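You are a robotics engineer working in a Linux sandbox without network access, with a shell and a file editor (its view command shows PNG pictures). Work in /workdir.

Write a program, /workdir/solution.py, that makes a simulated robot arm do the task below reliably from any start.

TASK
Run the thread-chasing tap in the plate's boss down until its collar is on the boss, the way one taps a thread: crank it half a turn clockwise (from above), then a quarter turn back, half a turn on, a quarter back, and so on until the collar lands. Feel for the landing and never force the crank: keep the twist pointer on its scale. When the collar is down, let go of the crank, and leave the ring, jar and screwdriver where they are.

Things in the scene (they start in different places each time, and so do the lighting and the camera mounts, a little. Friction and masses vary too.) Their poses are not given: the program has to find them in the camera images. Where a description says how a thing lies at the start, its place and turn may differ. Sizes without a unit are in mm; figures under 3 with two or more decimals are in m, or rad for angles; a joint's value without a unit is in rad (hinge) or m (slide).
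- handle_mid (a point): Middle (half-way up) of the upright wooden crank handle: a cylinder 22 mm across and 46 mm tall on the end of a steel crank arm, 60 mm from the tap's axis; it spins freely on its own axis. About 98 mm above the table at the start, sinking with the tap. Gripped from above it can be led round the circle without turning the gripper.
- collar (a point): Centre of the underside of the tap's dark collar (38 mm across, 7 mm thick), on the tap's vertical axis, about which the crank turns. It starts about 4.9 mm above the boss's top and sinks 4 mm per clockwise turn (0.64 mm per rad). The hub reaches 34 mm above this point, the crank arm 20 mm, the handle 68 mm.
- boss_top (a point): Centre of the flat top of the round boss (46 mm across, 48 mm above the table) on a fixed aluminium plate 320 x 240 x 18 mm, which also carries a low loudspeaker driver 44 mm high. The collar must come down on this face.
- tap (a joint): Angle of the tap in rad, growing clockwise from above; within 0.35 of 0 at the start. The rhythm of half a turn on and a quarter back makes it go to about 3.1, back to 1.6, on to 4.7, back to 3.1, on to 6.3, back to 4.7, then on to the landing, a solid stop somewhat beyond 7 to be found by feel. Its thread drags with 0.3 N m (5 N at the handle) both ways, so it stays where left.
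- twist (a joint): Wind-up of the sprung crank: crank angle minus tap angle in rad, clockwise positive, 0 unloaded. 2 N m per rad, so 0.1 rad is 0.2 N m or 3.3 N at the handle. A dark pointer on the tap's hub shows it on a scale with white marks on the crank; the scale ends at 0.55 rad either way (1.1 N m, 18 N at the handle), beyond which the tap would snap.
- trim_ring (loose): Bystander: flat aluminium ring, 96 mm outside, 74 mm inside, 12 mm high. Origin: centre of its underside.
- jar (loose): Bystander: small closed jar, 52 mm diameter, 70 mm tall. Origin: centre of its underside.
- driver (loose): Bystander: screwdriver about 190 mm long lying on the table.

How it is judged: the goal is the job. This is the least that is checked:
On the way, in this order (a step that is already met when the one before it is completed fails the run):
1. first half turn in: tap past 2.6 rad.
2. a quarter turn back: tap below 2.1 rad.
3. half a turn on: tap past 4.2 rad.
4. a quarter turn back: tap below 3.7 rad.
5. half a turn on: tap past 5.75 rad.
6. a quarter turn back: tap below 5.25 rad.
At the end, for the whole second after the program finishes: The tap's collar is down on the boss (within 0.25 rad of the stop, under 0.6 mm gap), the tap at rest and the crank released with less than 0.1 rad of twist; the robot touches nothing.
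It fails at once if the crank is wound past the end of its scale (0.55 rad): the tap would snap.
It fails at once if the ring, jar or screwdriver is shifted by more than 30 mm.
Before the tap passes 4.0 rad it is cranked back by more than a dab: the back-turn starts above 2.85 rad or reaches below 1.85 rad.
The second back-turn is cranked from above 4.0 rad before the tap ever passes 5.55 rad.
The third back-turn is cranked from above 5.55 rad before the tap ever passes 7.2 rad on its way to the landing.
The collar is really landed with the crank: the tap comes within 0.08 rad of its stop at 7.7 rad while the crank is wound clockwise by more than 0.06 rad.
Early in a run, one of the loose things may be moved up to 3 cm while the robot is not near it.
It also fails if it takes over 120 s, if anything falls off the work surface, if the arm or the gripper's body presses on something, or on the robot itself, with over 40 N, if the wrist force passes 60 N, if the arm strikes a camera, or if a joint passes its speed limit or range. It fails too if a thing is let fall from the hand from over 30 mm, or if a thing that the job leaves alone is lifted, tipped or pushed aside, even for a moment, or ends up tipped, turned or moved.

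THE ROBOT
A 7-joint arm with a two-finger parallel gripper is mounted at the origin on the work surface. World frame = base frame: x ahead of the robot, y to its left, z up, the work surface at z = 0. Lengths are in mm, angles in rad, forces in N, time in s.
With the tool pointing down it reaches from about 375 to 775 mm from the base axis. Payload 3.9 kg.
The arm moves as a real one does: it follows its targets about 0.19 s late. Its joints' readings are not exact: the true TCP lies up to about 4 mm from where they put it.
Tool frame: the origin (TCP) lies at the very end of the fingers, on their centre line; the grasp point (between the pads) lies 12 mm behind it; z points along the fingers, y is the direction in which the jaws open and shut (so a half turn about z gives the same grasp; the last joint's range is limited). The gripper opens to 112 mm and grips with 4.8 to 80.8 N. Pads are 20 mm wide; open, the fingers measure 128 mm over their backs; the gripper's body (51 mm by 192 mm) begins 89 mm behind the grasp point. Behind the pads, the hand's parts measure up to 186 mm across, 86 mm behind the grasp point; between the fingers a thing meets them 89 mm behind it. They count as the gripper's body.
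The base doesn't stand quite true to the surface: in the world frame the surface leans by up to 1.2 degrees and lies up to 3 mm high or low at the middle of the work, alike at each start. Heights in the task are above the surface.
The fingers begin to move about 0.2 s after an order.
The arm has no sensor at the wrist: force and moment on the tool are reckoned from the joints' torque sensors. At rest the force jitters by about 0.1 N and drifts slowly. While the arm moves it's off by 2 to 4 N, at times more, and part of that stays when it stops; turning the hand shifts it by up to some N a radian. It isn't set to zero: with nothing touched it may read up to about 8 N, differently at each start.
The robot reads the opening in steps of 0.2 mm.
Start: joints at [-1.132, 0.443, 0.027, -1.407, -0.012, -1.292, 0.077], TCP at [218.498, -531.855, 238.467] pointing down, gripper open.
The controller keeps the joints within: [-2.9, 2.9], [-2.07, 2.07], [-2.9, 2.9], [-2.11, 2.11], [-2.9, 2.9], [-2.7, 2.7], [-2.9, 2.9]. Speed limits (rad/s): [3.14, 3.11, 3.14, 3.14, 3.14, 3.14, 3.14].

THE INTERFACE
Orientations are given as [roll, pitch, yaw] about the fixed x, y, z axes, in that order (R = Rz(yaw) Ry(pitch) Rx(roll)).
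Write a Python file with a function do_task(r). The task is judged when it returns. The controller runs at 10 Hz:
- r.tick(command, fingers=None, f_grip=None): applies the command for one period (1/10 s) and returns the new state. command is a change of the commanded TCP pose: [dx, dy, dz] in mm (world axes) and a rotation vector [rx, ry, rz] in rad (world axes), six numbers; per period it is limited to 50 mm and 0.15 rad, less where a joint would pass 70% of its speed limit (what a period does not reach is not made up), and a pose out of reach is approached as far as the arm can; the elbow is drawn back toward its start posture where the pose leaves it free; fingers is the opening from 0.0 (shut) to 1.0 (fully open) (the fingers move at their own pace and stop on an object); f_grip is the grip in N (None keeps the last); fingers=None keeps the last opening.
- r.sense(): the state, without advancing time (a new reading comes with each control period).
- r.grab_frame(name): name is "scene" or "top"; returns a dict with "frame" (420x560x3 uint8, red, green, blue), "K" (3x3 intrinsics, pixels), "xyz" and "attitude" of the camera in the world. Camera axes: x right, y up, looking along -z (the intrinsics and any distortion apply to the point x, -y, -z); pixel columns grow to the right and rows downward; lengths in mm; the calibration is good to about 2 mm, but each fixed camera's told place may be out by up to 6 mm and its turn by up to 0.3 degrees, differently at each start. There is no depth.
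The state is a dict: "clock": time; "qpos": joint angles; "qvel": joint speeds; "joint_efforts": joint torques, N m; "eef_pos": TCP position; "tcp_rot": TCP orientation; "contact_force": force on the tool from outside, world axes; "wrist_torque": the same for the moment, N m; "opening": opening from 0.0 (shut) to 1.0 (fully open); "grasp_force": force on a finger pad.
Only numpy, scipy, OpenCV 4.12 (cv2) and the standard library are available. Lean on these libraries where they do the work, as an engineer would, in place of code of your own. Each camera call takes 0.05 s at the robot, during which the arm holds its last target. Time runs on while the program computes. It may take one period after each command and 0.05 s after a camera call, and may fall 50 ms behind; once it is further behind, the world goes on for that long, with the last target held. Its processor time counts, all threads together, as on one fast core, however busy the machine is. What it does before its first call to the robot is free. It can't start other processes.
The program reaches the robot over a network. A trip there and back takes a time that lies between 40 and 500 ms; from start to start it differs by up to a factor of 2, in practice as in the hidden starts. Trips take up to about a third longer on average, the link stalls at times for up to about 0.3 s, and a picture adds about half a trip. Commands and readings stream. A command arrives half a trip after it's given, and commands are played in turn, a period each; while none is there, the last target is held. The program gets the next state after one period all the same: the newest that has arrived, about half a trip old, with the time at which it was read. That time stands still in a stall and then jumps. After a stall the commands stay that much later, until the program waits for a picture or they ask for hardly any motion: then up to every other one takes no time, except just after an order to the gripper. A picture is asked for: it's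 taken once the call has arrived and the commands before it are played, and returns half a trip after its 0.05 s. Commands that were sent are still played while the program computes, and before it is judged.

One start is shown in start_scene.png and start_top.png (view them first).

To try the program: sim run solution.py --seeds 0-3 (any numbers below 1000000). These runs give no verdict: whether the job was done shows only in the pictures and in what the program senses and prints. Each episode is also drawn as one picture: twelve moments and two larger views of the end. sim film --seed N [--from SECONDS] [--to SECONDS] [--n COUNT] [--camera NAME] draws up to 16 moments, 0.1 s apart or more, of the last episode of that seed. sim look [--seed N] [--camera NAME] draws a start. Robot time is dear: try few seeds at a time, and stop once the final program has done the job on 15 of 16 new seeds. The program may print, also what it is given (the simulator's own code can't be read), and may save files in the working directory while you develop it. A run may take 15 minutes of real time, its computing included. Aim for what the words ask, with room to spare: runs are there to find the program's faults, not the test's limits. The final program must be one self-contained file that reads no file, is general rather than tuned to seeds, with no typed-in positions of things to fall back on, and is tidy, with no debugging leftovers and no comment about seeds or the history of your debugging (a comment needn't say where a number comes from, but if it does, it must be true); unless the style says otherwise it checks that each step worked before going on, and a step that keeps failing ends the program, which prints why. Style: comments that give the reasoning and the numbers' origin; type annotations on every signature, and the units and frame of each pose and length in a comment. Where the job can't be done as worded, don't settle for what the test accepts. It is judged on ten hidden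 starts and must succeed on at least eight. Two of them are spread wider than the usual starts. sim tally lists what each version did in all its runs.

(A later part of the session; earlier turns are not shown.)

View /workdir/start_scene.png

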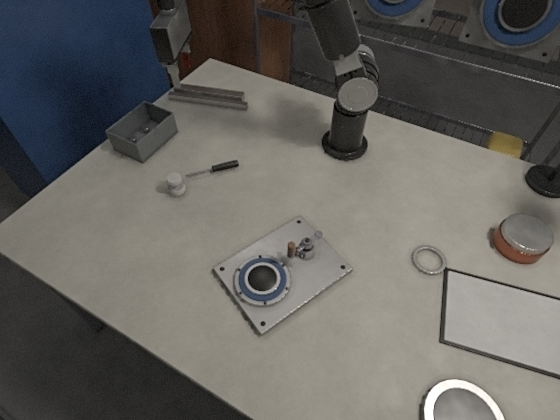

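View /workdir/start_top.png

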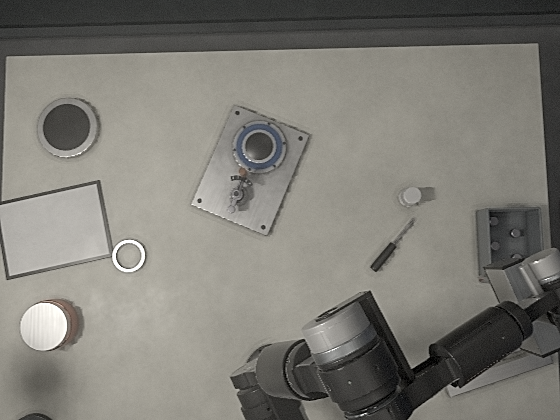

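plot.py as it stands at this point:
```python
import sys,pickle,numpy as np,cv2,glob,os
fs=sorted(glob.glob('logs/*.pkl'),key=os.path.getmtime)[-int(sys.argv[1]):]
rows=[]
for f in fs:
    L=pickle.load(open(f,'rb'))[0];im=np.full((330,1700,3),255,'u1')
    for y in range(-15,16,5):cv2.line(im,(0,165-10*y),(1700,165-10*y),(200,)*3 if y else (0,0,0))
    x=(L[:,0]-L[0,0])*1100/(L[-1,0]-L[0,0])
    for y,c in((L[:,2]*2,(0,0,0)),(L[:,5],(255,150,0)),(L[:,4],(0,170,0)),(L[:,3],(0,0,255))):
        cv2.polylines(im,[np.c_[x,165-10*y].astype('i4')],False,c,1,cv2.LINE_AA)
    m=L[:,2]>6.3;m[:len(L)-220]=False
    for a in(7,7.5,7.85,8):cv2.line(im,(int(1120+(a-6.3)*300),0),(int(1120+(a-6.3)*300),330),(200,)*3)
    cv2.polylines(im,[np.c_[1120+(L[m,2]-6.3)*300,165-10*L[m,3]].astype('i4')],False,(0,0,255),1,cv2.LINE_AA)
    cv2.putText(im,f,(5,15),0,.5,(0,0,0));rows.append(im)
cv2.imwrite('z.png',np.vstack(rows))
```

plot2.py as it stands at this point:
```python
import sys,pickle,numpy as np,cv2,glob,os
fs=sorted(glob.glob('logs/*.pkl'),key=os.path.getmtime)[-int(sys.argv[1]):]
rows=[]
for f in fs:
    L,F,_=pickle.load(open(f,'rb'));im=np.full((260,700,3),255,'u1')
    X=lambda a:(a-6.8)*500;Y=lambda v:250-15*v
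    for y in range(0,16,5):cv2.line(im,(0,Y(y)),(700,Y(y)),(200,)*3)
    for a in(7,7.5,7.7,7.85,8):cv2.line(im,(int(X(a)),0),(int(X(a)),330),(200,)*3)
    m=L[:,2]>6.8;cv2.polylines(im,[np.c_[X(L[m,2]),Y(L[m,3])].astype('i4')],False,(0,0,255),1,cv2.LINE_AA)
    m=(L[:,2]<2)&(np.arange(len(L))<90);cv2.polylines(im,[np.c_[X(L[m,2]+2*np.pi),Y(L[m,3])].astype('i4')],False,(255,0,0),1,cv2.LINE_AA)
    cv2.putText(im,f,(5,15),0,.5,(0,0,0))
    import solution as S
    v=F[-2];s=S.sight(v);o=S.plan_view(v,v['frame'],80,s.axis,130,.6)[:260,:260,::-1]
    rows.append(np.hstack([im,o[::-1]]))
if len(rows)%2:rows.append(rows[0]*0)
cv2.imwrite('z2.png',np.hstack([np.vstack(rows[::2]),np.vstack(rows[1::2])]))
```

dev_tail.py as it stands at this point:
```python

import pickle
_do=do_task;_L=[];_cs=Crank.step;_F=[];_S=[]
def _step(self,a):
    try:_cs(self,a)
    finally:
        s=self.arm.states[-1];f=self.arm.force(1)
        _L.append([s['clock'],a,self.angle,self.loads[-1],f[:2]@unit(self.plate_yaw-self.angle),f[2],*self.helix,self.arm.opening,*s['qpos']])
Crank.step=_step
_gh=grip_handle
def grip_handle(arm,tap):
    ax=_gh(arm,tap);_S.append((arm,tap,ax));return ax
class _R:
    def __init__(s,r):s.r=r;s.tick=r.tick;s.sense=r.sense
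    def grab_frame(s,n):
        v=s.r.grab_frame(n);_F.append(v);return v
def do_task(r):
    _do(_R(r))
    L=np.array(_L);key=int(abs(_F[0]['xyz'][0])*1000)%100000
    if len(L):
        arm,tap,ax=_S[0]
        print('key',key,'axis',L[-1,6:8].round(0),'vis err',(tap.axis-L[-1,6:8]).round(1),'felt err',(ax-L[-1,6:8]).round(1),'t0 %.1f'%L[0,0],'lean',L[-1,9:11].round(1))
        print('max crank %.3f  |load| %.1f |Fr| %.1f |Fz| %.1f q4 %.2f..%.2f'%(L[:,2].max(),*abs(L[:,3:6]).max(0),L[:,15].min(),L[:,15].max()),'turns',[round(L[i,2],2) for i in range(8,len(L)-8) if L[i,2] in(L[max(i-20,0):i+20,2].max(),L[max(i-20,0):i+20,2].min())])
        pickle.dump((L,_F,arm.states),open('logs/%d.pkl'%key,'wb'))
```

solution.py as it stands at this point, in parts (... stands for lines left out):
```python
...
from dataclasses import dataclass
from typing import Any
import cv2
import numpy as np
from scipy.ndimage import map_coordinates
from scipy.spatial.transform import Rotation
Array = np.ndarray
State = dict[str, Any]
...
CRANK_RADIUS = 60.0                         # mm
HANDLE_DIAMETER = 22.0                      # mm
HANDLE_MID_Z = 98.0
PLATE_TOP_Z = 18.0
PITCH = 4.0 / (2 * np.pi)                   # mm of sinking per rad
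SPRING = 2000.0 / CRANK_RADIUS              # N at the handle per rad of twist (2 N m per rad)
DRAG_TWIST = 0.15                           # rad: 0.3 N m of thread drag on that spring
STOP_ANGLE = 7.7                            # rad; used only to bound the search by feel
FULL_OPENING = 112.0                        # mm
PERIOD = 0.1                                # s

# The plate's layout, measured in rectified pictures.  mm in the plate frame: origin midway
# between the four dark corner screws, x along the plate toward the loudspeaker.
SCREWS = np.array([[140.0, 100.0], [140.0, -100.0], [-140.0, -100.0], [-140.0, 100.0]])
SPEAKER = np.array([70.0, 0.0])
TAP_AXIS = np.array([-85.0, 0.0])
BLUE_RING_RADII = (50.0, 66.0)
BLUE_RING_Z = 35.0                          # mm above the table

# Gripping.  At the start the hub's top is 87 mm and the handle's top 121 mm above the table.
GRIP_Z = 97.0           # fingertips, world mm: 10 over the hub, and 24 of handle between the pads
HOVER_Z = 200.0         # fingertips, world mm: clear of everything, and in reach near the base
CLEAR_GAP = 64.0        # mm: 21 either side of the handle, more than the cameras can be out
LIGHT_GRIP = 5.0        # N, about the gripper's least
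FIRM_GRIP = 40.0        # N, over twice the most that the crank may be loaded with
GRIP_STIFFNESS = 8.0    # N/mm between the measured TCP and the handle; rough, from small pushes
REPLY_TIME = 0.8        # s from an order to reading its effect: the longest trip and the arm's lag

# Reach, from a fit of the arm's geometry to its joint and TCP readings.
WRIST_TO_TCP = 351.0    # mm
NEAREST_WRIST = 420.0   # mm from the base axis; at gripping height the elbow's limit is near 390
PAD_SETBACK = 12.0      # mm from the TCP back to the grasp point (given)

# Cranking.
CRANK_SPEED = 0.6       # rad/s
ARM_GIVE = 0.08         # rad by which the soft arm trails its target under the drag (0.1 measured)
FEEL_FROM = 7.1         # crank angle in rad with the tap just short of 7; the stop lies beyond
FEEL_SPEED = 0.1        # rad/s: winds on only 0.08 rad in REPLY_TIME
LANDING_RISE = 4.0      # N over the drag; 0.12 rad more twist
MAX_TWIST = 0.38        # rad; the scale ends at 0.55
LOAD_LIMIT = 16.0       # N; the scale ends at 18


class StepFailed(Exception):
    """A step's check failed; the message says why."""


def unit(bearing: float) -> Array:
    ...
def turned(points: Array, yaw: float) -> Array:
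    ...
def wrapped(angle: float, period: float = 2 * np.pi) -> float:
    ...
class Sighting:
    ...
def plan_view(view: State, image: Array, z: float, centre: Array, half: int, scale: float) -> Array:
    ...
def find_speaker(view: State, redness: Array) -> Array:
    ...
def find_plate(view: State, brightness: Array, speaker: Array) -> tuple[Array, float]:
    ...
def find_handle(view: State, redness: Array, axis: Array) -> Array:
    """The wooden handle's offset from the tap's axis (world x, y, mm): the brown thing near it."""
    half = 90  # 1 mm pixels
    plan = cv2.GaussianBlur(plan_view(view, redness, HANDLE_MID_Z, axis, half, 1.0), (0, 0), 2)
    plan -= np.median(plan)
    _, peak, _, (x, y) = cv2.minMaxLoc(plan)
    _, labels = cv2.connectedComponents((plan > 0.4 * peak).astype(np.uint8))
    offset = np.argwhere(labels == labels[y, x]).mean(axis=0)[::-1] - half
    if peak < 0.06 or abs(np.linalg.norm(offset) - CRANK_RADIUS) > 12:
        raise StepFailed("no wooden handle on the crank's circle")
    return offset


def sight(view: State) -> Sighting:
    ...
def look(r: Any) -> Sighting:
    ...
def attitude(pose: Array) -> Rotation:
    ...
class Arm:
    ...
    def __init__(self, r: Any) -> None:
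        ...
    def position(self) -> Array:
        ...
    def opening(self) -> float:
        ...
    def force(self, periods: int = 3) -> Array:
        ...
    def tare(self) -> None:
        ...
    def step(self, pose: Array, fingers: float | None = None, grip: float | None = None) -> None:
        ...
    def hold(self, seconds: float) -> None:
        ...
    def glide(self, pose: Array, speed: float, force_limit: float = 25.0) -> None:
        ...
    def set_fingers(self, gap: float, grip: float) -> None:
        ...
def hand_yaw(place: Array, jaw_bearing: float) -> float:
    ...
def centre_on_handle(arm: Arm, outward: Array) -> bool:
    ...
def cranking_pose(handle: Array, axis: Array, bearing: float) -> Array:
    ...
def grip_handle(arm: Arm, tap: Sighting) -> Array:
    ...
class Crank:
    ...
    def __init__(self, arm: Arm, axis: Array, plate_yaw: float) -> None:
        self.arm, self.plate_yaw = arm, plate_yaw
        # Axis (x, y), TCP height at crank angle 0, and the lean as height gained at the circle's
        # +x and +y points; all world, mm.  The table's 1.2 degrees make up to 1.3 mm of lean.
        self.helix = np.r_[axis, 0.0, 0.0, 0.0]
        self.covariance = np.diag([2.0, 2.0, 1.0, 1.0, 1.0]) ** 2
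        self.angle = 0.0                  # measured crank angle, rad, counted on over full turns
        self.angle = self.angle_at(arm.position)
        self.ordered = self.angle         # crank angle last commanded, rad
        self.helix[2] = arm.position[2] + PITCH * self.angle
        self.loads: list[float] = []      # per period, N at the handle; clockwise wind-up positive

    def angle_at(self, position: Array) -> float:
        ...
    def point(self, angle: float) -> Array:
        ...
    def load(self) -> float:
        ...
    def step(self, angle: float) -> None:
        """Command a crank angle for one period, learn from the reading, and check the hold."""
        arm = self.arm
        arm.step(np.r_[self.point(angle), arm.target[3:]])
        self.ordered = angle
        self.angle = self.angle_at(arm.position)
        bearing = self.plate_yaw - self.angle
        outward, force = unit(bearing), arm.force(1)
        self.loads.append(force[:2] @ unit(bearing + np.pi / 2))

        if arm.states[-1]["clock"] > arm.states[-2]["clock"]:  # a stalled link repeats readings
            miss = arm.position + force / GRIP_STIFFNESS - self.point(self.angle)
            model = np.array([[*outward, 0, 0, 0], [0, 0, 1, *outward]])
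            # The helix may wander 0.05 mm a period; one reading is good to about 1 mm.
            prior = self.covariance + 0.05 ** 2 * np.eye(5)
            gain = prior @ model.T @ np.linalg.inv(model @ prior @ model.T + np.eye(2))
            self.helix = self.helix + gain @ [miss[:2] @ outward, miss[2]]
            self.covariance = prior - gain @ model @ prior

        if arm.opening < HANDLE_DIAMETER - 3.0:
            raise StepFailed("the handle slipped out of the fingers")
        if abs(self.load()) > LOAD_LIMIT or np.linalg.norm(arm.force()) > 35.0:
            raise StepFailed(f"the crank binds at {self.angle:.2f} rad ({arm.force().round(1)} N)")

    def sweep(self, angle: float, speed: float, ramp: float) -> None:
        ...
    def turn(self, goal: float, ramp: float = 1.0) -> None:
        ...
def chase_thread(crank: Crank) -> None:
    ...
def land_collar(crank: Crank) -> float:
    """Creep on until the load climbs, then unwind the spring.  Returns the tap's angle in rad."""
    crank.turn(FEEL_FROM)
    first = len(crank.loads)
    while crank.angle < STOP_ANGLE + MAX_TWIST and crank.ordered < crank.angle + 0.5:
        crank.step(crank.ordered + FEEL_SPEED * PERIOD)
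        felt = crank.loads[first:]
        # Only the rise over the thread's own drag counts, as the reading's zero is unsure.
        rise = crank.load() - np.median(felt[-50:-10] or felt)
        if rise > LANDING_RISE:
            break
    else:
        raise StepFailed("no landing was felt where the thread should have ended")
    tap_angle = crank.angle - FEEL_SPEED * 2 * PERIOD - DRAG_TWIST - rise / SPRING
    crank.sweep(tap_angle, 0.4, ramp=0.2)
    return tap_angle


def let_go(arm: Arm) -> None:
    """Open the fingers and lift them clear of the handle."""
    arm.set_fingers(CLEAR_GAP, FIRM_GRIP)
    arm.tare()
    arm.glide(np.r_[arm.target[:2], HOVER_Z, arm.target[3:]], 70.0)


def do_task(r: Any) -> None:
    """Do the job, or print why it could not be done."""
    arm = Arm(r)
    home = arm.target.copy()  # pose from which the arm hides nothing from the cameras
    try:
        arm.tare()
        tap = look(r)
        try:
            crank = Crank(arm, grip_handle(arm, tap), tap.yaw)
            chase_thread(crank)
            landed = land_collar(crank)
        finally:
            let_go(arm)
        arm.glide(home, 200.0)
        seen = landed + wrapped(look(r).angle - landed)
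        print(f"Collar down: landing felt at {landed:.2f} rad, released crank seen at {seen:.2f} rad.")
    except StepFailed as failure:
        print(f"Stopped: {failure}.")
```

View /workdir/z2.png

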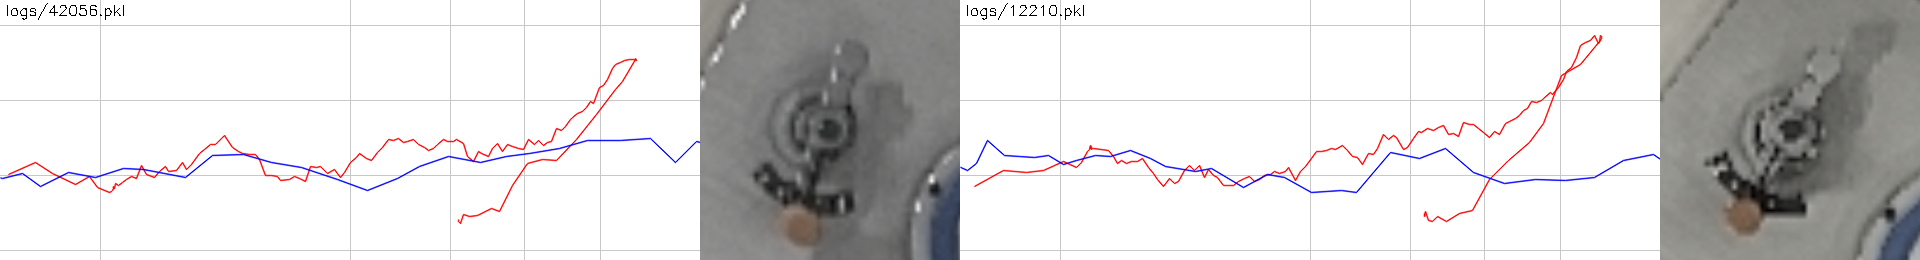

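```bash
cd /workdir; python3 - <<'E'
s=open('solution.py').read()
def rep(a,b):
    global s
    assert s.count(a)==1,a
    s=s.replace(a,b)
def between(a,b,new):
    global s
    i=s.index(a);j=s.index(b,i);s=s[:i]+new+s[j:]
rep("# rad; used only to bound the search by feel","# rad; for judging what is felt, never as a target")
between("LANDING_RISE =","LOAD_LIMIT",'''SURE_RISE = 6.5         # N over the drag: twice the 3 N by which the reading is seen to wander
LIKELY_RISE = 3.5       # N over the drag: enough where the collar has used up its travel
MAX_TWIST = 0.4         # rad; with REPLY_TIME's overrun still short of the scale's end at 0.55
''')
rep("LOAD_LIMIT = 16.0       # N; the scale ends at 18","LOAD_LIMIT = 17.0       # N at the handle; the scale ends at 18\nFORCE_LIMIT = 45.0      # N in any direction; the wrist may take 60")
rep("> 35.0:","> FORCE_LIMIT:")
rep('''    plan -= np.median(plan)
    _, peak, _, (x, y) = cv2.minMaxLoc(plan)
''','''    plan -= np.median(plan)
    # Seen at a slant, the handle's ends lie up to 25 mm off the crank's circle.
    on_circle = abs(np.hypot(*np.mgrid[-half:half + 1, -half:half + 1]) - CRANK_RADIUS) < 25
    _, peak, _, (x, y) = cv2.minMaxLoc(plan, on_circle.astype(np.uint8))
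''')
rep('''        self.loads: list''','''        self.lift = 0.0                   # mm added to the commanded height to null the force
        self.loads: list''')
rep("arm.step(np.r_[self.point(angle), arm.target[3:]])","arm.step(np.r_[self.point(angle) + [0.0, 0.0, self.lift], arm.target[3:]])")
rep('''gain @ model @ prior
''','''gain @ model @ prior
            # Give way to a steady vertical force over about 3 s, slow beside the link's delay.
            self.lift += force[2] / GRIP_STIFFNESS * PERIOD / 3.0
''')
between("    while crank.angle < STOP_ANGLE","def let_go",'''    # The second bound ends the search if the arm does not follow its target.
    while crank.angle < STOP_ANGLE + MAX_TWIST and crank.ordered < crank.angle + 0.5:
        crank.step(crank.ordered + FEEL_SPEED * PERIOD)
        # The reading's zero is unsure, so only the rise over the drag felt 1 to 5 s ago counts.
        felt = crank.loads[first:]
        rise = crank.load() - np.median(felt[-50:-10] or felt)
        travel_used = crank.angle - DRAG_TWIST > STOP_ANGLE + 0.05  # 0.05: the angle's own error
        if rise > (LIKELY_RISE if travel_used else SURE_RISE):
            # The load is a median of five readings, and so two periods older than the angle.
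            tap_angle = crank.angle - 2 * PERIOD * FEEL_SPEED - DRAG_TWIST - rise / SPRING
            crank.sweep(tap_angle, 0.4, ramp=0.2)
            return tap_angle
    stopped_at = crank.angle
    crank.sweep(stopped_at - MAX_TWIST, 0.4, ramp=0.2)
    raise StepFailed(f"no landing was felt by {stopped_at:.2f} rad")


''')
rep('''        seen = landed + wrapped(look(r).angle - landed)
''','''        # The released crank is unwound, so it shows the tap's own angle.
        seen = landed + wrapped(look(r).angle - landed)
        if abs(seen - STOP_ANGLE) > 0.15:
            raise StepFailed(f"the tap was left at {seen:.2f} rad, which is not its stop")
''')
open('solution.py','w').write(s)
E
sed -i 's/round(L\[i,2\],2)/round(float(L[i,2]),2)/' dev_tail.py
cat solution.py dev_tail.py > exp.py; sim run exp.py --seeds 0-3; python3 plot.py 4; python3 plot2.py 4
```

View /workdir/z.png

```text
seed 0: ran (84.54 s)
  peaks (forces smoothed over 0.04 s; joint_speed as a share of its limit): {'wrist_N': 19.34, 'joint_speed': 0.33}
  printed:
    Collar down: landing felt at 7.71 rad, released crank seen at 7.73 rad.
    key 23101 axis [ 444. -143.] vis err [-2.3 -2.3] felt err [0.4 0.6] t0 17.1 lean [ 0.6 -0.2]
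    max crank 8.034  |load| 12.6 |Fr| 18.1 |Fz| 18.8 q4 -2.02..-1.68 turns [3.26, 1.36, 4.94, 2.94, 6.39, 4.58, 8.03]
seed 1: ran (86.95 s)
  peaks (forces smoothed over 0.04 s; joint_speed as a share of its limit): {'wrist_N': 22.29, 'joint_speed': 0.32}
  printed:
    Collar down: landing felt at 7.73 rad, released crank seen at 7.71 rad.
    key 5365 axis [494. 108.] vis err [-0.9  2.9] felt err [-3.2  2.8] t0 18.1 lean [ 1.  -0.4]
    max crank 8.059  |load| 12.7 |Fr| 20.5 |Fz| 19.3 q4 -1.95..-1.62 turns [3.25, 1.46, 4.86, 2.92, 6.52, 4.51, 8.06]
seed 2: ran (84.3 s)
  peaks (forces smoothed over 0.04 s; joint_speed as a share of its limit): {'wrist_N': 26.33, 'joint_speed': 0.31}
  printed:
    Collar down: landing felt at 7.73 rad, released crank seen at 7.73 rad.
    key 16736 axis [528.  49.] vis err [2.3 0.7] felt err [0.8 1.4] t0 17.1 lean [0.4 0.1]
    max crank 8.056  |load| 10.5 |Fr| 12.6 |Fz| 22.8 q4 -1.89..-1.55 turns [3.24, 1.37, 4.93, 2.94, 6.39, 4.57, 8.06]
seed 3: ran (86.19 s)
  peaks (forces smoothed over 0.04 s; joint_speed as a share of its limit): {'wrist_N': 35.53, 'joint_speed': 0.34}
  printed:
    Collar down: landing felt at 7.80 rad, released crank seen at 7.71 rad.
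    key 29754 axis [ 623. -109.] vis err [-0.1 -5.6] felt err [0.  1.2] t0 18.3 lean [0.7 0.2]
    max crank 8.123  |load| 12.1 |Fr| 11.4 |Fz| 35.4 q4 -1.60..-1.20 turns [3.27, 1.39, 4.91, 2.97, 6.46, 4.57, 8.12]
seed 0 drawn, picture: /workdir/pics/film_21_0.png
seed 1 drawn, picture: /workdir/pics/film_21_1.png
seed 2 drawn, picture: /workdir/pics/film_21_2.png
seed 3 drawn, picture: /workdir/pics/film_21_3.png
4 run
```

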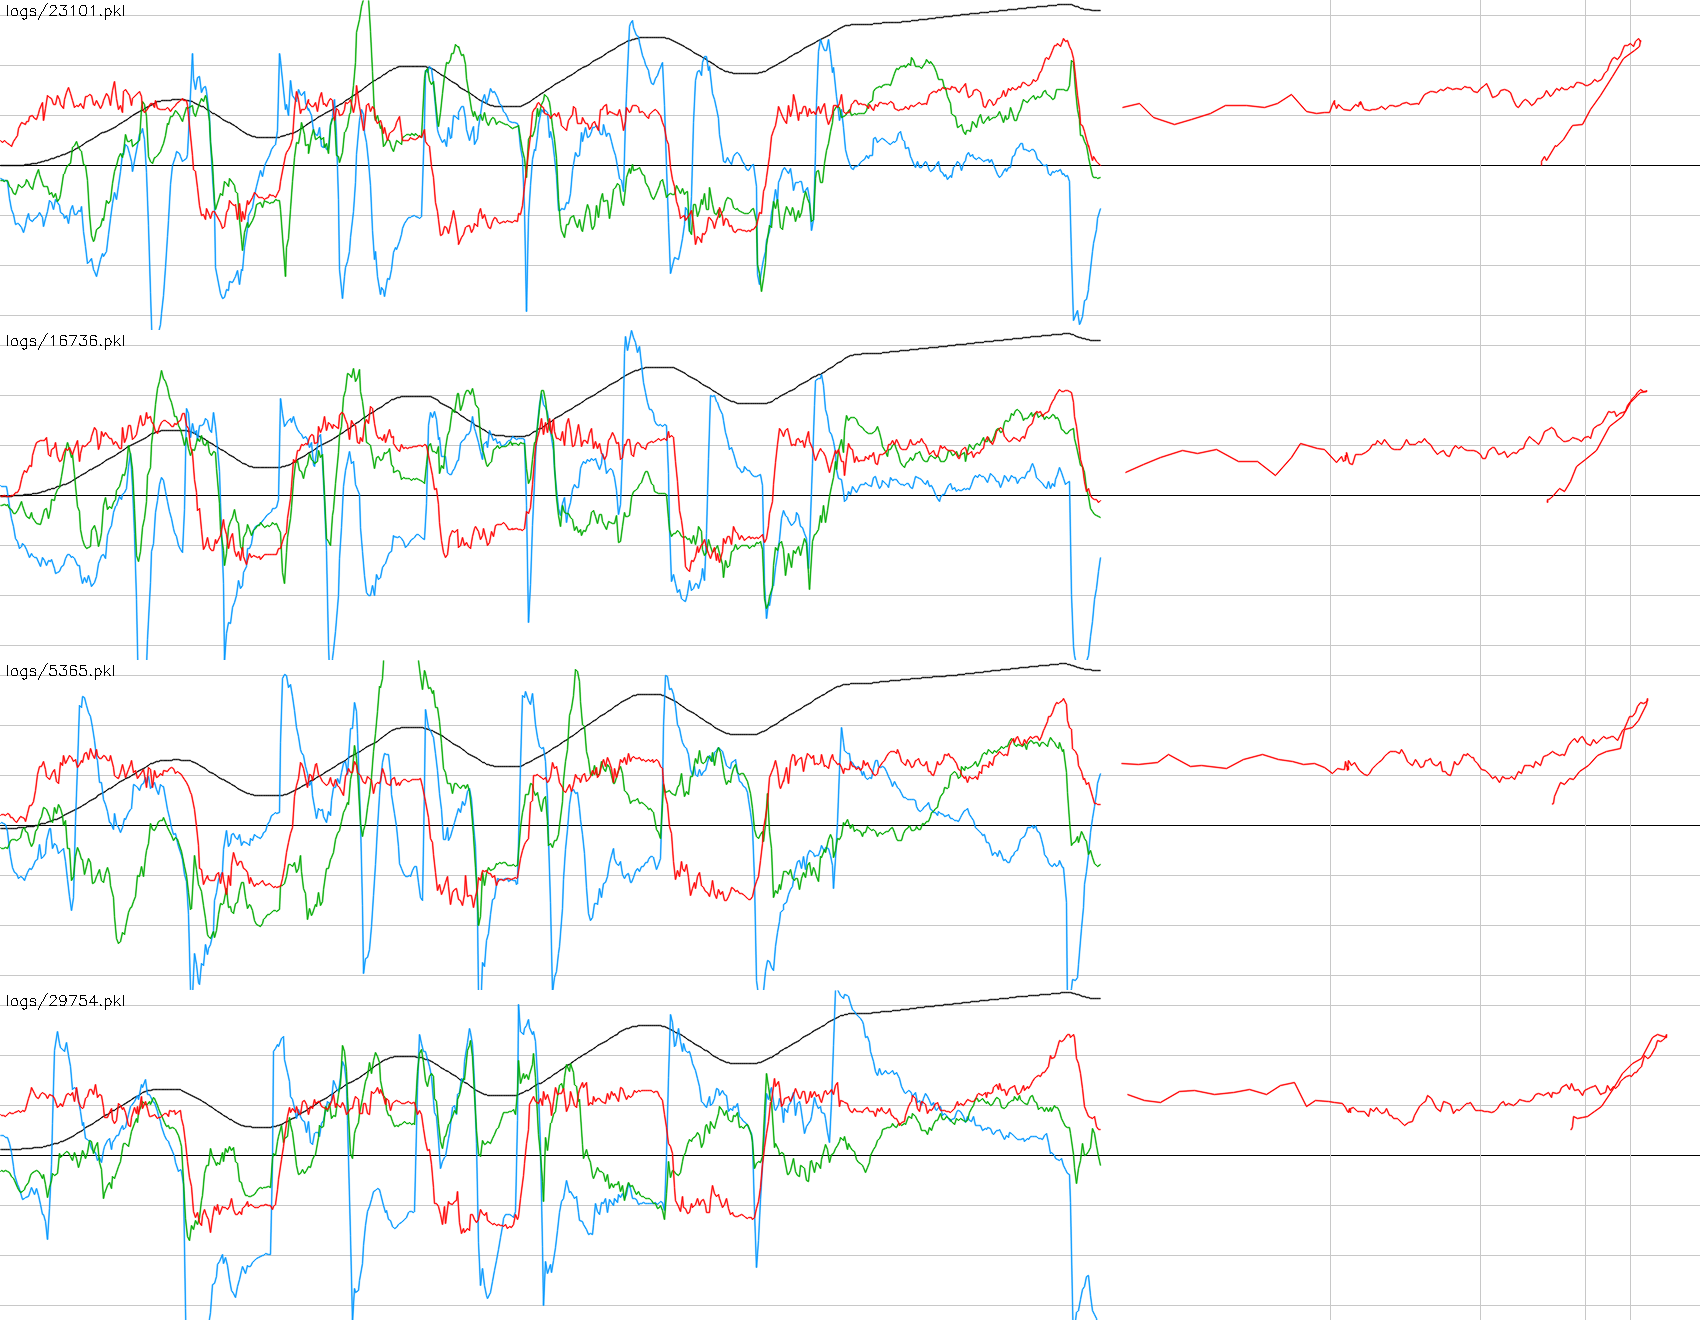

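```bash
cd /workdir; python3 -c "
import pickle,numpy as np
np.set_printoptions(suppress=True,precision=2,linewidth=200)
L,F,S=pickle.load(open('logs/29754.pkl','rb'));d={s['clock']:s for s in S}
for i in (np.argmin(L[:200,5]),200+np.argmin(L[200:-30,5]),np.argmax(L[:,5])):
  for l in L[i-12:i+16]:
    s=d[l[0]];print(l[[0,1,2,3,4,5,8]],'%.2f'%(s['eef_pos'][2]+.6366*l[2]),'r %.1f'%np.hypot(*s['eef_pos'][:2]),((l[12:19]-L[i,12:19])*1000)[[1,3,5]],s['joint_efforts'][[1,3,5]],s['wrist_torque'])
  print()
"
```

```text
[26.98  3.28  3.27  4.17  2.83  1.54 97.47] 96.39 r 573.1 [-0.68 -7.47 -3.6 ] [-49.89   7.67   2.32] [-1.17  0.66  0.04]
[27.11  3.25  3.27  3.89  2.96  1.39 97.46] 96.39 r 573.1 [-0.67 -7.51 -3.43] [-49.53   8.05   2.11] [-1.13  0.68  0.05]
[27.18  3.2   3.27  4.44  2.62  1.08 97.45] 96.40 r 573.2 [-0.66 -7.49 -3.28] [-49.32   8.26   2.12] [-1.16  0.63  0.02]
[27.31  3.16  3.27  4.4   2.73  0.37 97.43] 96.40 r 573.2 [-0.64 -7.5  -3.08] [-48.61   9.13   2.03] [-1.14  0.59  0.02]
[27.41  3.1   3.27  4.43  2.67 -0.14 97.41] 96.42 r 573.2 [-0.67 -7.48 -2.95] [-47.61  10.02   1.96] [-1.13  0.53  0.01]
[27.49  3.04  3.27  4.05  2.52 -0.71 97.4 ] 96.41 r 573.2 [-0.65 -7.5  -2.89] [-46.52  11.14   1.91] [-1.11  0.48  0.02]
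[27.61  2.98  3.27  4.34  2.   -1.69 97.38] 96.43 r 573.2 [-0.66 -7.47 -2.8 ] [-45.16  12.91   1.73] [-1.12  0.38  0.  ]
[27.71  2.92  3.25  4.47  1.23 -1.42 97.36] 96.34 r 573.2 [-0.64 -7.46 -2.49] [-50.03  12.58   1.54] [-1.06  0.3  -0.01]
[27.81  2.86  3.22  3.65  0.8  -1.7  97.33] 96.28 r 573.4 [-0.7  -7.45 -1.54] [-53.12  14.34   1.18] [-0.81 -0.04 -0.04]
[27.9   2.8   3.18  2.88 -2.7  -2.96 97.31] 96.16 r 573.8 [-0.61 -7.36 -0.45] [-52.84  16.52   0.06] [-0.51 -0.82 -0.05]
[ 28.01   2.74   3.13   1.23  -6.35 -15.38  97.25] 96.66 r 575.1 [-0.46 -5.14 -0.08] [-49.93  17.95  -0.89] [ 0.01 -1.51 -0.04]
[ 28.08   2.68   3.09  -0.6   -8.1  -25.54  97.17] 97.07 r 576.0 [-0.37 -3.43  0.09] [-44.09  20.66  -1.22] [ 0.4  -1.94 -0.05]
[ 28.22   2.62   3.04  -2.27  -8.57 -35.37  97.09] 97.74 r 577.9 [0. 0. 0.] [-35.55  24.51  -2.52] [ 0.74 -1.76 -0.04]
[ 28.29   2.56   3.    -3.18  -7.01 -31.96  97.03] 97.73 r 579.1 [ 1.55  2.92 -0.62] [-36.53  25.14  -3.14] [ 0.96 -1.09 -0.02]
[ 28.42   2.5    2.94  -5.68  -7.45 -31.17  96.98] 97.64 r 580.9 [ 5.37  9.86 -5.02] [-36.79  25.42  -2.66] [ 1.51 -0.93  0.01]
[ 28.5    2.44   2.89  -6.26  -6.57 -30.04  96.93] 97.61 r 582.2 [ 8.25 15.19 -8.45] [-36.32  25.82  -2.2 ] [ 1.52 -0.71  0.02]
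[ 28.61   2.38   2.83  -5.72  -7.   -29.43  96.9 ] 97.63 r 584.3 [ 12.28  22.81 -12.85] [-36.32  25.84  -2.07] [ 1.48 -0.55  0.04]
[ 28.7    2.32   2.78  -6.79  -6.23 -27.36  96.87] 97.59 r 586.2 [ 16.07  29.81 -16.83] [-35.53  26.02  -1.63] [ 1.48 -0.33  0.07]
[ 28.81   2.26   2.72  -7.08  -4.52 -24.61  96.85] 97.51 r 588.7 [ 20.95  38.71 -21.8 ] [-34.51  26.29  -1.05] [1.34 0.04 0.06]
[ 28.9    2.2    2.66  -6.01  -4.07 -23.11  96.83] 97.47 r 590.9 [ 25.28  46.7  -26.18] [-34.18  26.17  -0.83] [1.15 0.3  0.06]
[ 29.     2.14   2.6   -5.46  -1.89 -19.1   96.83] 97.40 r 593.5 [ 30.34  56.01 -31.04] [-32.18  25.57  -0.48] [0.84 0.56 0.02]
[ 29.07   2.08   2.56  -6.05  -1.02 -18.68  96.83] 97.39 r 595.6 [ 34.21  63.23 -34.81] [-32.1   25.98  -0.11] [0.77 0.77 0.01]
[ 29.22   2.02   2.47  -6.41  -1.1  -17.01  96.83] 97.38 r 600.2 [ 41.96  77.64 -41.42] [-31.91  26.03   0.12] [0.67 0.96 0.05]
[ 29.29   1.96   2.42  -7.73   0.61 -15.73  96.83] 97.35 r 602.6 [ 46.23  85.56 -45.09] [-31.41  26.49   0.57] [0.58 1.13 0.01]
[ 29.4    1.9    2.35  -6.23  -0.18 -12.98  96.84] 97.32 r 606.3 [ 52.54  97.32 -50.55] [-30.16  25.14   0.25] [0.41 1.07 0.03]
[ 29.52   1.84   2.28  -5.18  -0.51 -12.84  96.84] 97.33 r 610.4 [ 59.48 110.41 -56.59] [-30.39  24.81   0.13] [0.3  1.1  0.04]
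[ 29.61   1.78   2.22  -5.57  -1.04 -12.1   96.85] 97.37 r 613.6 [ 64.98 120.94 -61.53] [-30.24  24.73   0.21] [0.26 1.13 0.07]
[ 29.68   1.72   2.17  -4.98  -0.77 -10.91  96.87] 97.39 r 616.3 [ 69.55 129.69 -65.65] [-29.75  24.23   0.1 ] [0.16 1.11 0.06]

[45.49  3.48  3.06 -4.33  7.14 12.4  97.09] 95.80 r 576.5 [ 5.71  8.02 -5.55] [-46.81   5.34   4.  ] [0.26 1.62 0.07]
[45.62  3.54  3.11 -2.06  8.19 12.02 97.12] 95.82 r 575.2 [ 3.83  4.48 -4.32] [-47.22   5.68   4.16] [-0.12  1.71  0.03]
[45.7   3.6   3.15 -0.81  7.68 12.63 97.15] 95.86 r 574.5 [ 2.58  2.16 -3.2 ] [-46.56   5.16   3.95] [-0.37  1.66  0.05]
[45.8   3.66  3.21  1.1   8.07 12.97 97.18] 95.88 r 573.7 [ 1.32 -0.24 -2.17] [-46.19   5.21   4.  ] [-0.71  1.74  0.04]
[45.88  3.72  3.24  2.54  7.51 13.57 97.21] 95.91 r 573.2 [ 0.63 -1.54 -1.66] [-45.78   4.79   3.86] [-0.98  1.72  0.05]
[45.96  3.78  3.29  5.    8.06 12.79 97.23] 95.96 r 572.8 [ 0.01 -2.65 -1.4 ] [-46.22   5.24   4.01] [-1.3   1.85  0.  ]
[46.08  3.84  3.36  5.67  9.01 12.09 97.25] 95.99 r 572.4 [-0.38 -3.44 -1.39] [-46.75   6.18   4.12] [-1.24  2.03 -0.03]
[46.16  3.9   3.4   5.88 10.19 12.35 97.27] 96.01 r 572.4 [-0.41 -3.49 -1.43] [-46.5    7.1    4.21] [-1.14  2.23 -0.05]
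[46.27  3.96  3.47  5.33  7.71 11.4  97.29] 96.06 r 572.4 [-0.42 -3.5  -1.4 ] [-44.14   8.57   3.51] [-1.03  1.96 -0.01]
[46.42  4.02  3.55  5.1   2.07  6.17 97.28] 96.10 r 572.5 [-0.4  -3.49 -1.05] [-38.41  13.59   2.63] [-1.2   0.87  0.01]
[46.52  4.08  3.6   5.6   0.01  0.87 97.27] 96.18 r 572.9 [-0.35 -3.33 -0.22] [-33.93  17.99   1.81] [-1.33  0.46 -0.02]
[46.61  4.14  3.65  4.97 -2.62 -9.16 97.23] 96.72 r 574.0 [-0.22 -1.51 -0.09] [-27.78  19.32   1.01] [-1.47  0.06 -0.  ]
[ 46.67   4.2    3.68   6.38  -4.65 -15.01  97.19] 97.11 r 574.9 [0. 0. 0.] [-24.99  20.74   0.34] [-1.73 -0.19 -0.04]
[ 46.79   4.26   3.75   5.52   1.7  -10.69  97.16] 97.17 r 576.4 [ 2.19  4.01 -0.9 ] [-26.33  22.89  -0.13] [-1.03  1.04 -0.02]
[ 46.89   4.32   3.8    6.     0.43 -11.82  97.14] 97.27 r 577.7 [ 4.73  8.79 -3.88] [-27.01  23.13  -0.21] [-1.05  1.06 -0.03]
[ 47.02   4.38   3.88   5.02   3.14 -10.98  97.11] 97.31 r 579.7 [ 8.64 16.09 -8.21] [-26.9   23.88   0.31] [-0.74  1.26  0.01]
[ 47.09   4.44   3.93   3.93   3.3  -11.74  97.09] 97.32 r 581.1 [ 11.26  20.93 -11.01] [-27.57  24.13   0.34] [-0.55  1.33  0.07]
[ 47.22   4.5    4.01   5.32   4.09 -10.57  97.07] 97.35 r 583.7 [ 16.05  29.87 -15.89] [-27.31  24.63   0.75] [-0.36  1.57  0.  ]
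[47.3   4.56  4.06  6.77  4.31 -9.21 97.06] 97.34 r 585.7 [ 19.59  36.38 -19.32] [-26.79  24.89   1.07] [-0.23  1.74 -0.06]
[47.41  4.62  4.13  6.1   5.89 -7.56 97.05] 97.34 r 588.5 [ 24.53  45.54 -23.88] [-26.2   24.78   1.33] [ 0.12  1.87 -0.02]
[47.52  4.68  4.2   6.12  6.95 -5.77 97.05] 97.36 r 591.6 [ 29.74  55.33 -28.54] [-25.53  24.56   1.48] [ 0.42  1.95 -0.02]
[47.61  4.74  4.27  6.1   7.15 -4.7  97.06] 97.39 r 594.4 [ 34.39  64.07 -32.57] [-25.18  24.19   1.44] [ 0.65  1.95 -0.03]
[47.69  4.8   4.32  6.64  6.59 -4.38 97.07] 97.43 r 597.0 [ 38.77  72.37 -36.26] [-25.16  24.14   1.49] [ 0.78  1.97 -0.06]
[47.77  4.86  4.38  6.09  7.74 -3.73 97.08] 97.44 r 599.8 [ 43.33  80.93 -40.03] [-24.93  23.94   1.44] [ 1.01  1.95 -0.02]
[47.89  4.92  4.46  4.36  9.03 -2.57 97.1 ] 97.47 r 603.9 [ 49.96  93.39 -45.37] [-24.45  22.97   1.13] [1.3  1.79 0.06]
[48.02  4.98  4.54  5.15  8.36 -3.75 97.11] 97.49 r 608.4 [ 57.31 107.23 -51.24] [-25.49  23.32   1.06] [1.44 1.75 0.02]
[48.09  5.04  4.59  6.37  9.13 -3.69 97.12] 97.56 r 611.2 [ 61.77 115.8  -54.9 ] [-25.57  23.71   1.22] [1.55 1.76 0.01]
[48.22  5.1   4.67  5.36  8.26 -4.14 97.12] 97.59 r 615.8 [ 69.45 130.27 -61.11] [-26.06  23.04   0.8 ] [1.56 1.53 0.02]

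[60.67  6.61  6.13  5.77 -0.57  3.82 96.92] 97.45 r 687.0 [ -7.08 -11.19   1.43] [-26.51  18.11  -0.58] [1.17 0.54 0.02]
[60.81  6.67  6.2   6.32 -1.71  5.8  96.94] 97.51 r 688.6 [-4.25 -5.54 -0.89] [-25.23  17.55  -0.55] [1.2  0.43 0.01]
[60.9   6.73  6.26  5.87 -0.73  5.01 96.96] 97.56 r 689.6 [-2.68 -2.36 -2.1 ] [-25.92  17.31  -0.85] [1.23 0.3  0.01]
[61.02  6.79  6.33  6.09 -0.99  4.69 96.97] 97.58 r 690.6 [-1.09  0.76 -3.04] [-26.2   17.29  -0.9 ] [1.28 0.2  0.02]
[61.11  6.85  6.38  5.41 -1.36  4.87 96.99] 97.61 r 691.2 [-0.24  2.45 -3.41] [-26.16  17.15  -0.95] [ 1.25  0.15 -0.02]
[61.2   6.91  6.43  5.24 -0.49  4.22 97.01] 97.65 r 691.6 [ 0.26  3.47 -3.47] [-26.46  16.81  -1.22] [ 1.26 -0.01 -0.01]
[61.31  6.97  6.5   6.38  0.62  4.19 97.02] 97.72 r 691.9 [ 0.45  3.95 -3.36] [-26.51  16.24  -1.25] [ 1.3  -0.27  0.04]
[61.39  7.02  6.55  6.49  1.    3.64 97.04] 97.78 r 692.0 [ 0.44  4.02 -3.28] [-28.46  15.37  -1.07] [ 1.3  -0.42  0.04]
[61.51  7.06  6.62  6.05  0.59  2.22 97.05] 97.78 r 691.9 [ 0.48  3.96 -3.32] [-32.57  12.39  -0.7 ] [ 1.26 -0.39  0.02]
[61.62  7.1   6.68  6.27 -0.77  1.25 97.04] 97.76 r 691.8 [ 0.51  3.86 -3.42] [-36.77   7.21  -0.32] [ 1.34 -0.15  0.04]
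[61.71  7.13  6.73  6.6   0.08  5.36 97.07] 97.65 r 691.6 [ 0.44  3.3  -3.33] [-41.32   3.96   0.17] [ 1.27 -0.41  0.04]
[61.81  7.16  6.79  6.07  0.11 10.91 97.12] 97.28 r 691.3 [ 0.33  1.94 -2.32] [-49.11   1.52   0.66] [ 1.19 -0.6   0.03]
[61.9   7.17  6.83  6.97  0.62 16.67 97.18] 96.85 r 691.2 [0. 0. 0.] [-52.38  -0.86   0.44] [ 1.25 -0.61  0.06]
[62.    7.18  6.88  7.25  0.97 16.63 97.24] 96.87 r 690.3 [-1.95 -3.84  2.11] [-49.9   -0.94   0.32] [ 1.21 -0.73  0.08]
[62.09  7.18  6.92  4.83  1.38 16.14 97.29] 96.94 r 689.5 [-4.04 -7.78  4.47] [-49.95  -0.78   0.33] [ 1.   -0.77 -0.02]
[62.17  7.18  6.95  5.42  1.73 15.91 97.34] 96.92 r 688.9 [ -5.55 -10.86   6.39] [-49.99  -0.92   0.14] [ 0.98 -0.87  0.  ]
[62.3   7.18  6.99  5.34  1.45 15.67 97.38] 96.98 r 687.9 [ -8.14 -15.82   9.36] [-49.86  -0.85   0.09] [ 0.9  -0.91  0.01]
[62.38  7.18  7.02  5.29  1.83 16.04 97.42] 97.00 r 687.4 [ -9.5  -18.42  10.88] [-49.47  -1.05  -0.01] [ 0.85 -1.    0.01]
[62.52  7.18  7.04  5.19  0.6  15.94 97.46] 97.06 r 686.7 [-11.15 -21.52  12.52] [-49.21  -0.68   0.14] [ 0.8  -1.01  0.  ]
[62.6   7.18  7.05  4.79  1.15 15.83 97.49] 97.09 r 686.4 [-11.73 -22.58  12.89] [-49.2   -0.72   0.06] [ 0.75 -1.04 -0.01]
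[62.71  7.18  7.06  4.39  0.79 15.13 97.52] 97.10 r 686.2 [-12.02 -23.12  12.95] [-49.96  -0.37   0.03] [ 0.76 -1.   -0.02]
[62.79  7.18  7.06  4.3   0.5  14.58 97.54] 97.12 r 686.1 [-12.09 -23.2   12.9 ] [-50.45  -0.01  -0.  ] [ 0.78 -0.93 -0.02]
[62.92  7.19  7.06  4.6   0.33 14.36 97.55] 97.10 r 686.1 [-12.1  -23.27  12.88] [-50.77   0.33  -0.26] [ 0.85 -0.89 -0.01]
[63.02  7.2   7.06  4.38 -0.5  14.05 97.57] 97.12 r 686.1 [-12.12 -23.27  12.85] [-51.06   0.89  -0.28] [ 0.89 -0.81 -0.01]
[63.09  7.21  7.07  4.39 -0.8  13.86 97.58] 97.12 r 686.1 [-12.12 -23.27  12.87] [-51.21   1.21  -0.38] [ 0.91 -0.78 -0.02]
[63.21  7.22  7.07  4.35 -0.87 13.66 97.58] 97.11 r 686.1 [-12.1  -23.24  12.84] [-51.36   1.4   -0.57] [ 0.95 -0.74 -0.  ]
[63.3   7.23  7.07  4.25 -1.09 13.35 97.59] 97.11 r 686.1 [-12.12 -23.29  12.83] [-51.56   1.66  -0.63] [ 0.97 -0.71 -0.02]
[63.36  7.24  7.07  4.43 -1.27 13.08 97.59] 97.15 r 686.1 [-12.18 -23.3   12.78] [-51.96   1.65  -0.71] [ 1.   -0.68 -0.01]
```

```bash
cd /workdir; sed 's/^FIRM_GRIP = 40.0/FIRM_GRIP = 20.0/' solution.py | cat - dev_tail.py > exp.py; sed -i "s/'lean',L\[-1,9:11\].round(1))/'lean',L[-1,9:11].round(1),'dz %.1f op %.1f..%.1f'%(L[-1,8]-L[0,8],L[:,11].min(),L[:,11].max()))/" exp.py dev_tail.py; sim run exp.py --seeds 3,6,7; python3 plot.py 3
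```

View /workdir/z.png

```text
seed 3: ran (86.18 s)
  peaks (forces smoothed over 0.04 s; joint_speed as a share of its limit): {'wrist_N': 34.33, 'joint_speed': 0.34}
  printed:
    Collar down: landing felt at 7.80 rad, released crank seen at 7.72 rad.
    key 29754 axis [ 623. -109.] vis err [-0.1 -5.7] felt err [0. 1.] t0 18.3 lean [0.7 0.2] dz -0.8 op 21.5..21.5
    max crank 8.125  |load| 12.1 |Fr| 11.4 |Fz| 33.4 q4 -1.60..-1.20 turns [3.28, 1.39, 4.91, 2.96, 6.46, 4.57, 8.12]
seed 6: ran (83.16 s)
  peaks (forces smoothed over 0.04 s; joint_speed as a share of its limit): {'wrist_N': 20.78, 'joint_speed': 0.32}
  printed:
    Collar down: landing felt at 7.75 rad, released crank seen at 7.72 rad.
    key 42554 axis [ 460. -111.] vis err [-0.3 -4.2] felt err [1.3 2. ] t0 16.9 lean [ 0.9 -0.2] dz -1.0 op 21.5..21.5
    max crank 8.081  |load| 12.4 |Fr| 16.1 |Fz| 17.7 q4 -2.02..-1.68 turns [3.28, 1.36, 4.92, 2.96, 6.47, 4.55, 8.08]
seed 7: ran (87.25 s)
  peaks (forces smoothed over 0.04 s; joint_speed as a share of its limit): {'wrist_N': 25.06, 'joint_speed': 0.31}
  printed:
    Collar down: landing felt at 7.81 rad, released crank seen at 7.72 rad.
    key 2337 axis [474. 125.] vis err [-2.3 -2.9] felt err [ 0.4 -0. ] t0 18.3 lean [ 0.5 -0. ] dz -0.7 op 21.5..21.5
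    max crank 8.146  |load| 13.6 |Fr| 14.9 |Fz| 21.1 q4 -1.99..-1.67 turns [3.26, 1.36, 4.94, 2.95, 6.4, 4.58, 8.15]
seed 3 drawn, picture: /workdir/pics/film_24_3.png
seed 6 drawn, picture: /workdir/pics/film_24_6.png
seed 7 drawn, picture: /workdir/pics/film_24_7.png
3 run
```

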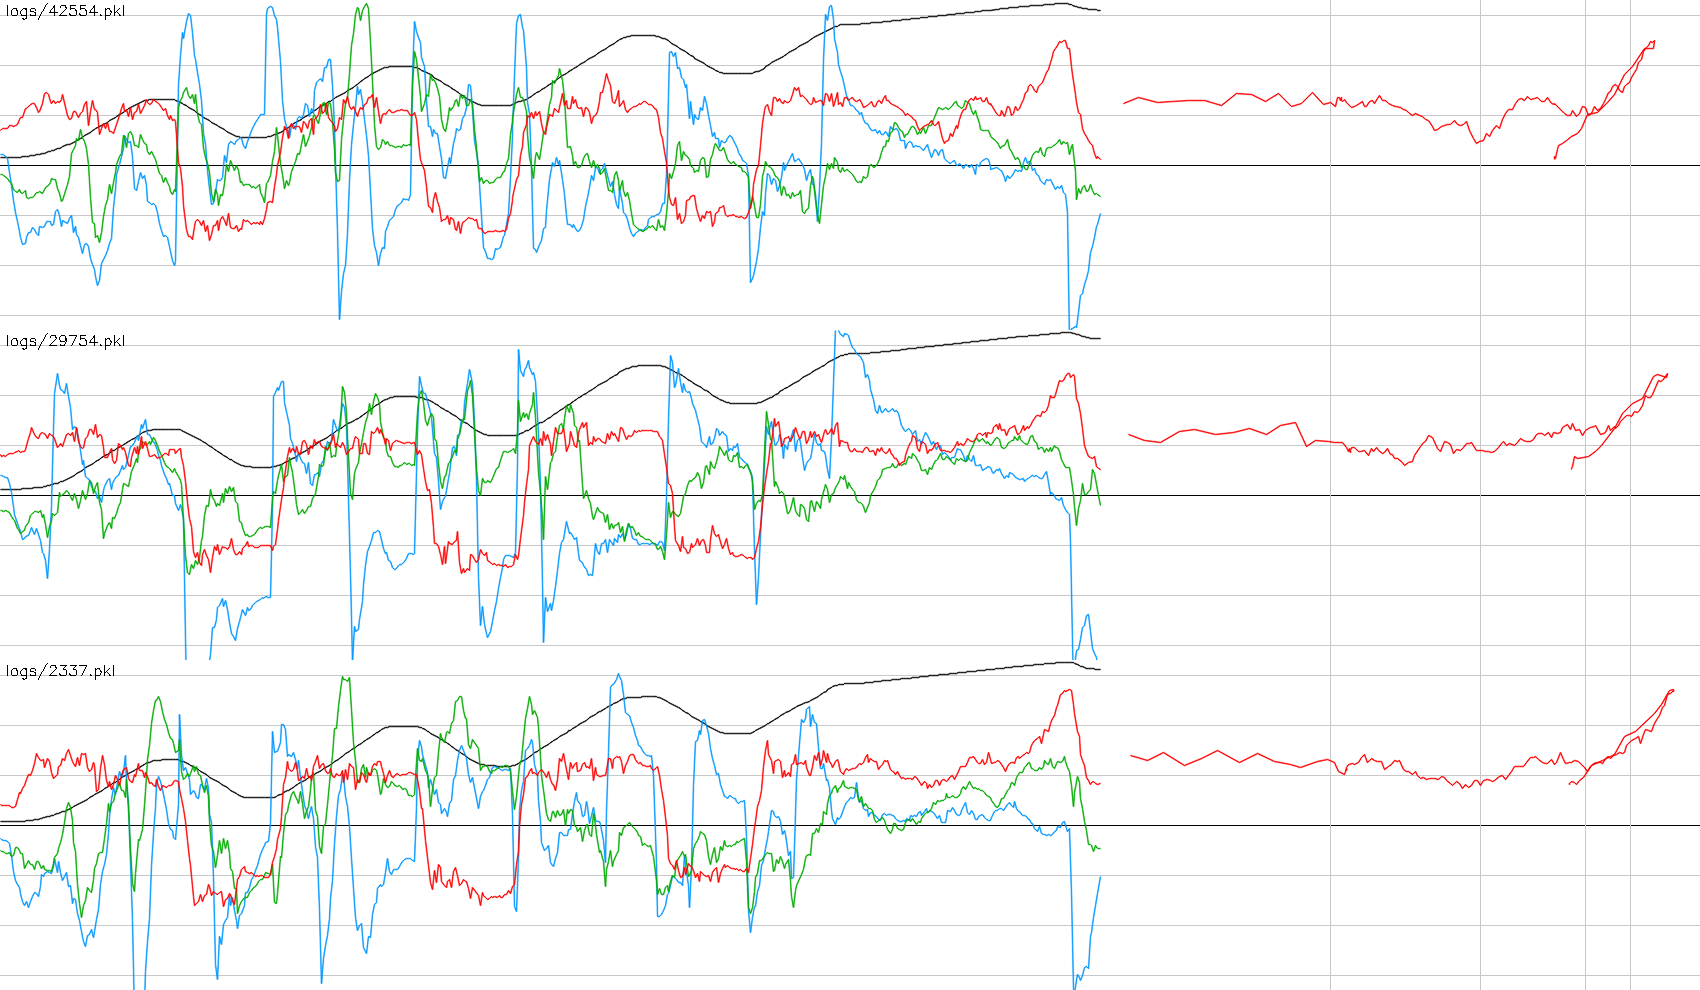

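```bash
cd /workdir; python3 - <<'E'
s=open('solution.py').read()
def rep(a,b):
    global s
    assert s.count(a)==1,a
    s=s.replace(a,b)
rep("FIRM_GRIP = 40.0        # N, over twice the most that the crank may be loaded with",
"""FIRM_GRIP = 20.0        # N: holds the crank's load, yet slides at some 35 N, which caps the
                        # vertical jolts that joint friction gives when the arm reverses""")
rep("FEEL_SPEED = 0.1        # rad/s: winds on only 0.08 rad in REPLY_TIME","FEEL_SPEED = 0.08       # rad/s: winds on only 0.06 rad in REPLY_TIME")
rep("LIKELY_RISE = 3.5 ","LIKELY_RISE = 2.5 ")
rep("""FEEL_FROM = 7.1 ""","""ARM_FLEX = 0.05         # rad by which the joints overstate a loaded crank's angle (camera check)
FEEL_FROM = 7.1 """)
rep("1 to 5 s ago","2 to 6 s ago");rep("felt[-50:-10]","felt[-60:-20]")
rep("crank.angle - DRAG_TWIST > STOP_ANGLE + 0.05  # 0.05: the angle's own error","crank.angle - ARM_FLEX - DRAG_TWIST > STOP_ANGLE + 0.03  # 0.03 to spare")
rep("""            # The load is a median of five readings, and so two periods older than the angle.
            tap_angle = crank.angle - 2 * PERIOD * FEEL_SPEED - DRAG_TWIST - rise / SPRING
""","""            tap_angle = crank.angle - ARM_FLEX - DRAG_TWIST - rise / SPRING
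""")
rep("MAX_TWIST = 0.4         # rad; with REPLY_TIME's overrun still short of the scale's end at 0.55","MAX_TWIST = 0.42        # rad; with REPLY_TIME's overrun still short of the scale's end at 0.55")
open('solution.py','w').write(s)
E
cat > inj.py <<'E'

_lk=look;_n=[]
def look(r):
    t=_lk(r)
    if not _n:
        b=t.yaw-t.angle;t.axis=t.axis+OFF[0]*unit(b)+OFF[1]*unit(b+np.pi/2);_n.append(1)
    return t
_co=centre_on_handle
def centre_on_handle(arm,o):
    p=arm.position;k=_co(arm,o);print('probe',k,'%.1f'%arm.opening,(arm.position-p).round(1),arm.states[-1]['clock']);return k
E
(cat solution.py dev_tail.py inj.py; echo "OFF=(13,-9)") > exp.py; (cat solution.py dev_tail.py inj.py; echo "OFF=(-8,18)") > exp2.py; sim run exp.py --seeds 8; sim run exp2.py --seeds 9
```

```text
seed 8: ran (94.5 s)
  peaks (forces smoothed over 0.04 s; joint_speed as a share of its limit): {'wrist_N': 32.21, 'joint_speed': 0.33}
  printed:
    probe False 0.5 [1.4 0.4 0.6] 11.6917
    probe True 21.8 [-13.1  -5.7   0.8] 18.3
    Collar down: landing felt at 7.66 rad, released crank seen at 7.71 rad.
    key 37361 axis [446.  89.] vis err [18.4 -8.8] felt err [ 0.5 -2.5] t0 25.4 lean [ 0.9 -0.4] dz -1.2 op 21.5..21.5
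    max crank 7.970  |load| 9.2 |Fr| 17.0 |Fz| 28.1 q4 -2.06..-1.74 turns [3.3, 1.4, 4.88, 2.93, 6.5, 4.53, 7.97]
seed 8 drawn, picture: /workdir/pics/film_25_8.png
1 run
seed 9: ran (98.52 s)
  peaks (forces smoothed over 0.04 s; joint_speed as a share of its limit): {'wrist_N': 34.97, 'joint_speed': 0.33}
  printed:
    probe False 0.5 [0.7 0.3 0.3] 11.6167
    probe False 0.5 [-0.1 -0.1  0.1] 16.2917
    probe True 22.0 [4.1 1.9 0.4] 22.3917
    Collar down: landing felt at 7.70 rad, released crank seen at 7.71 rad.
    key 15679 axis [644.  69.] vis err [-11.4  10.9] felt err [ 0.3 -0.4] t0 29.0 lean [0.3 0.1] dz -0.6 op 21.5..21.5
    max crank 8.010  |load| 11.1 |Fr| 11.6 |Fz| 34.1 q4 -1.55..-1.13 turns [3.22, 1.4, 4.91, 2.96, 6.46, 4.56, 8.01]
seed 9 drawn, picture: /workdir/pics/film_26_9.png
1 run
```

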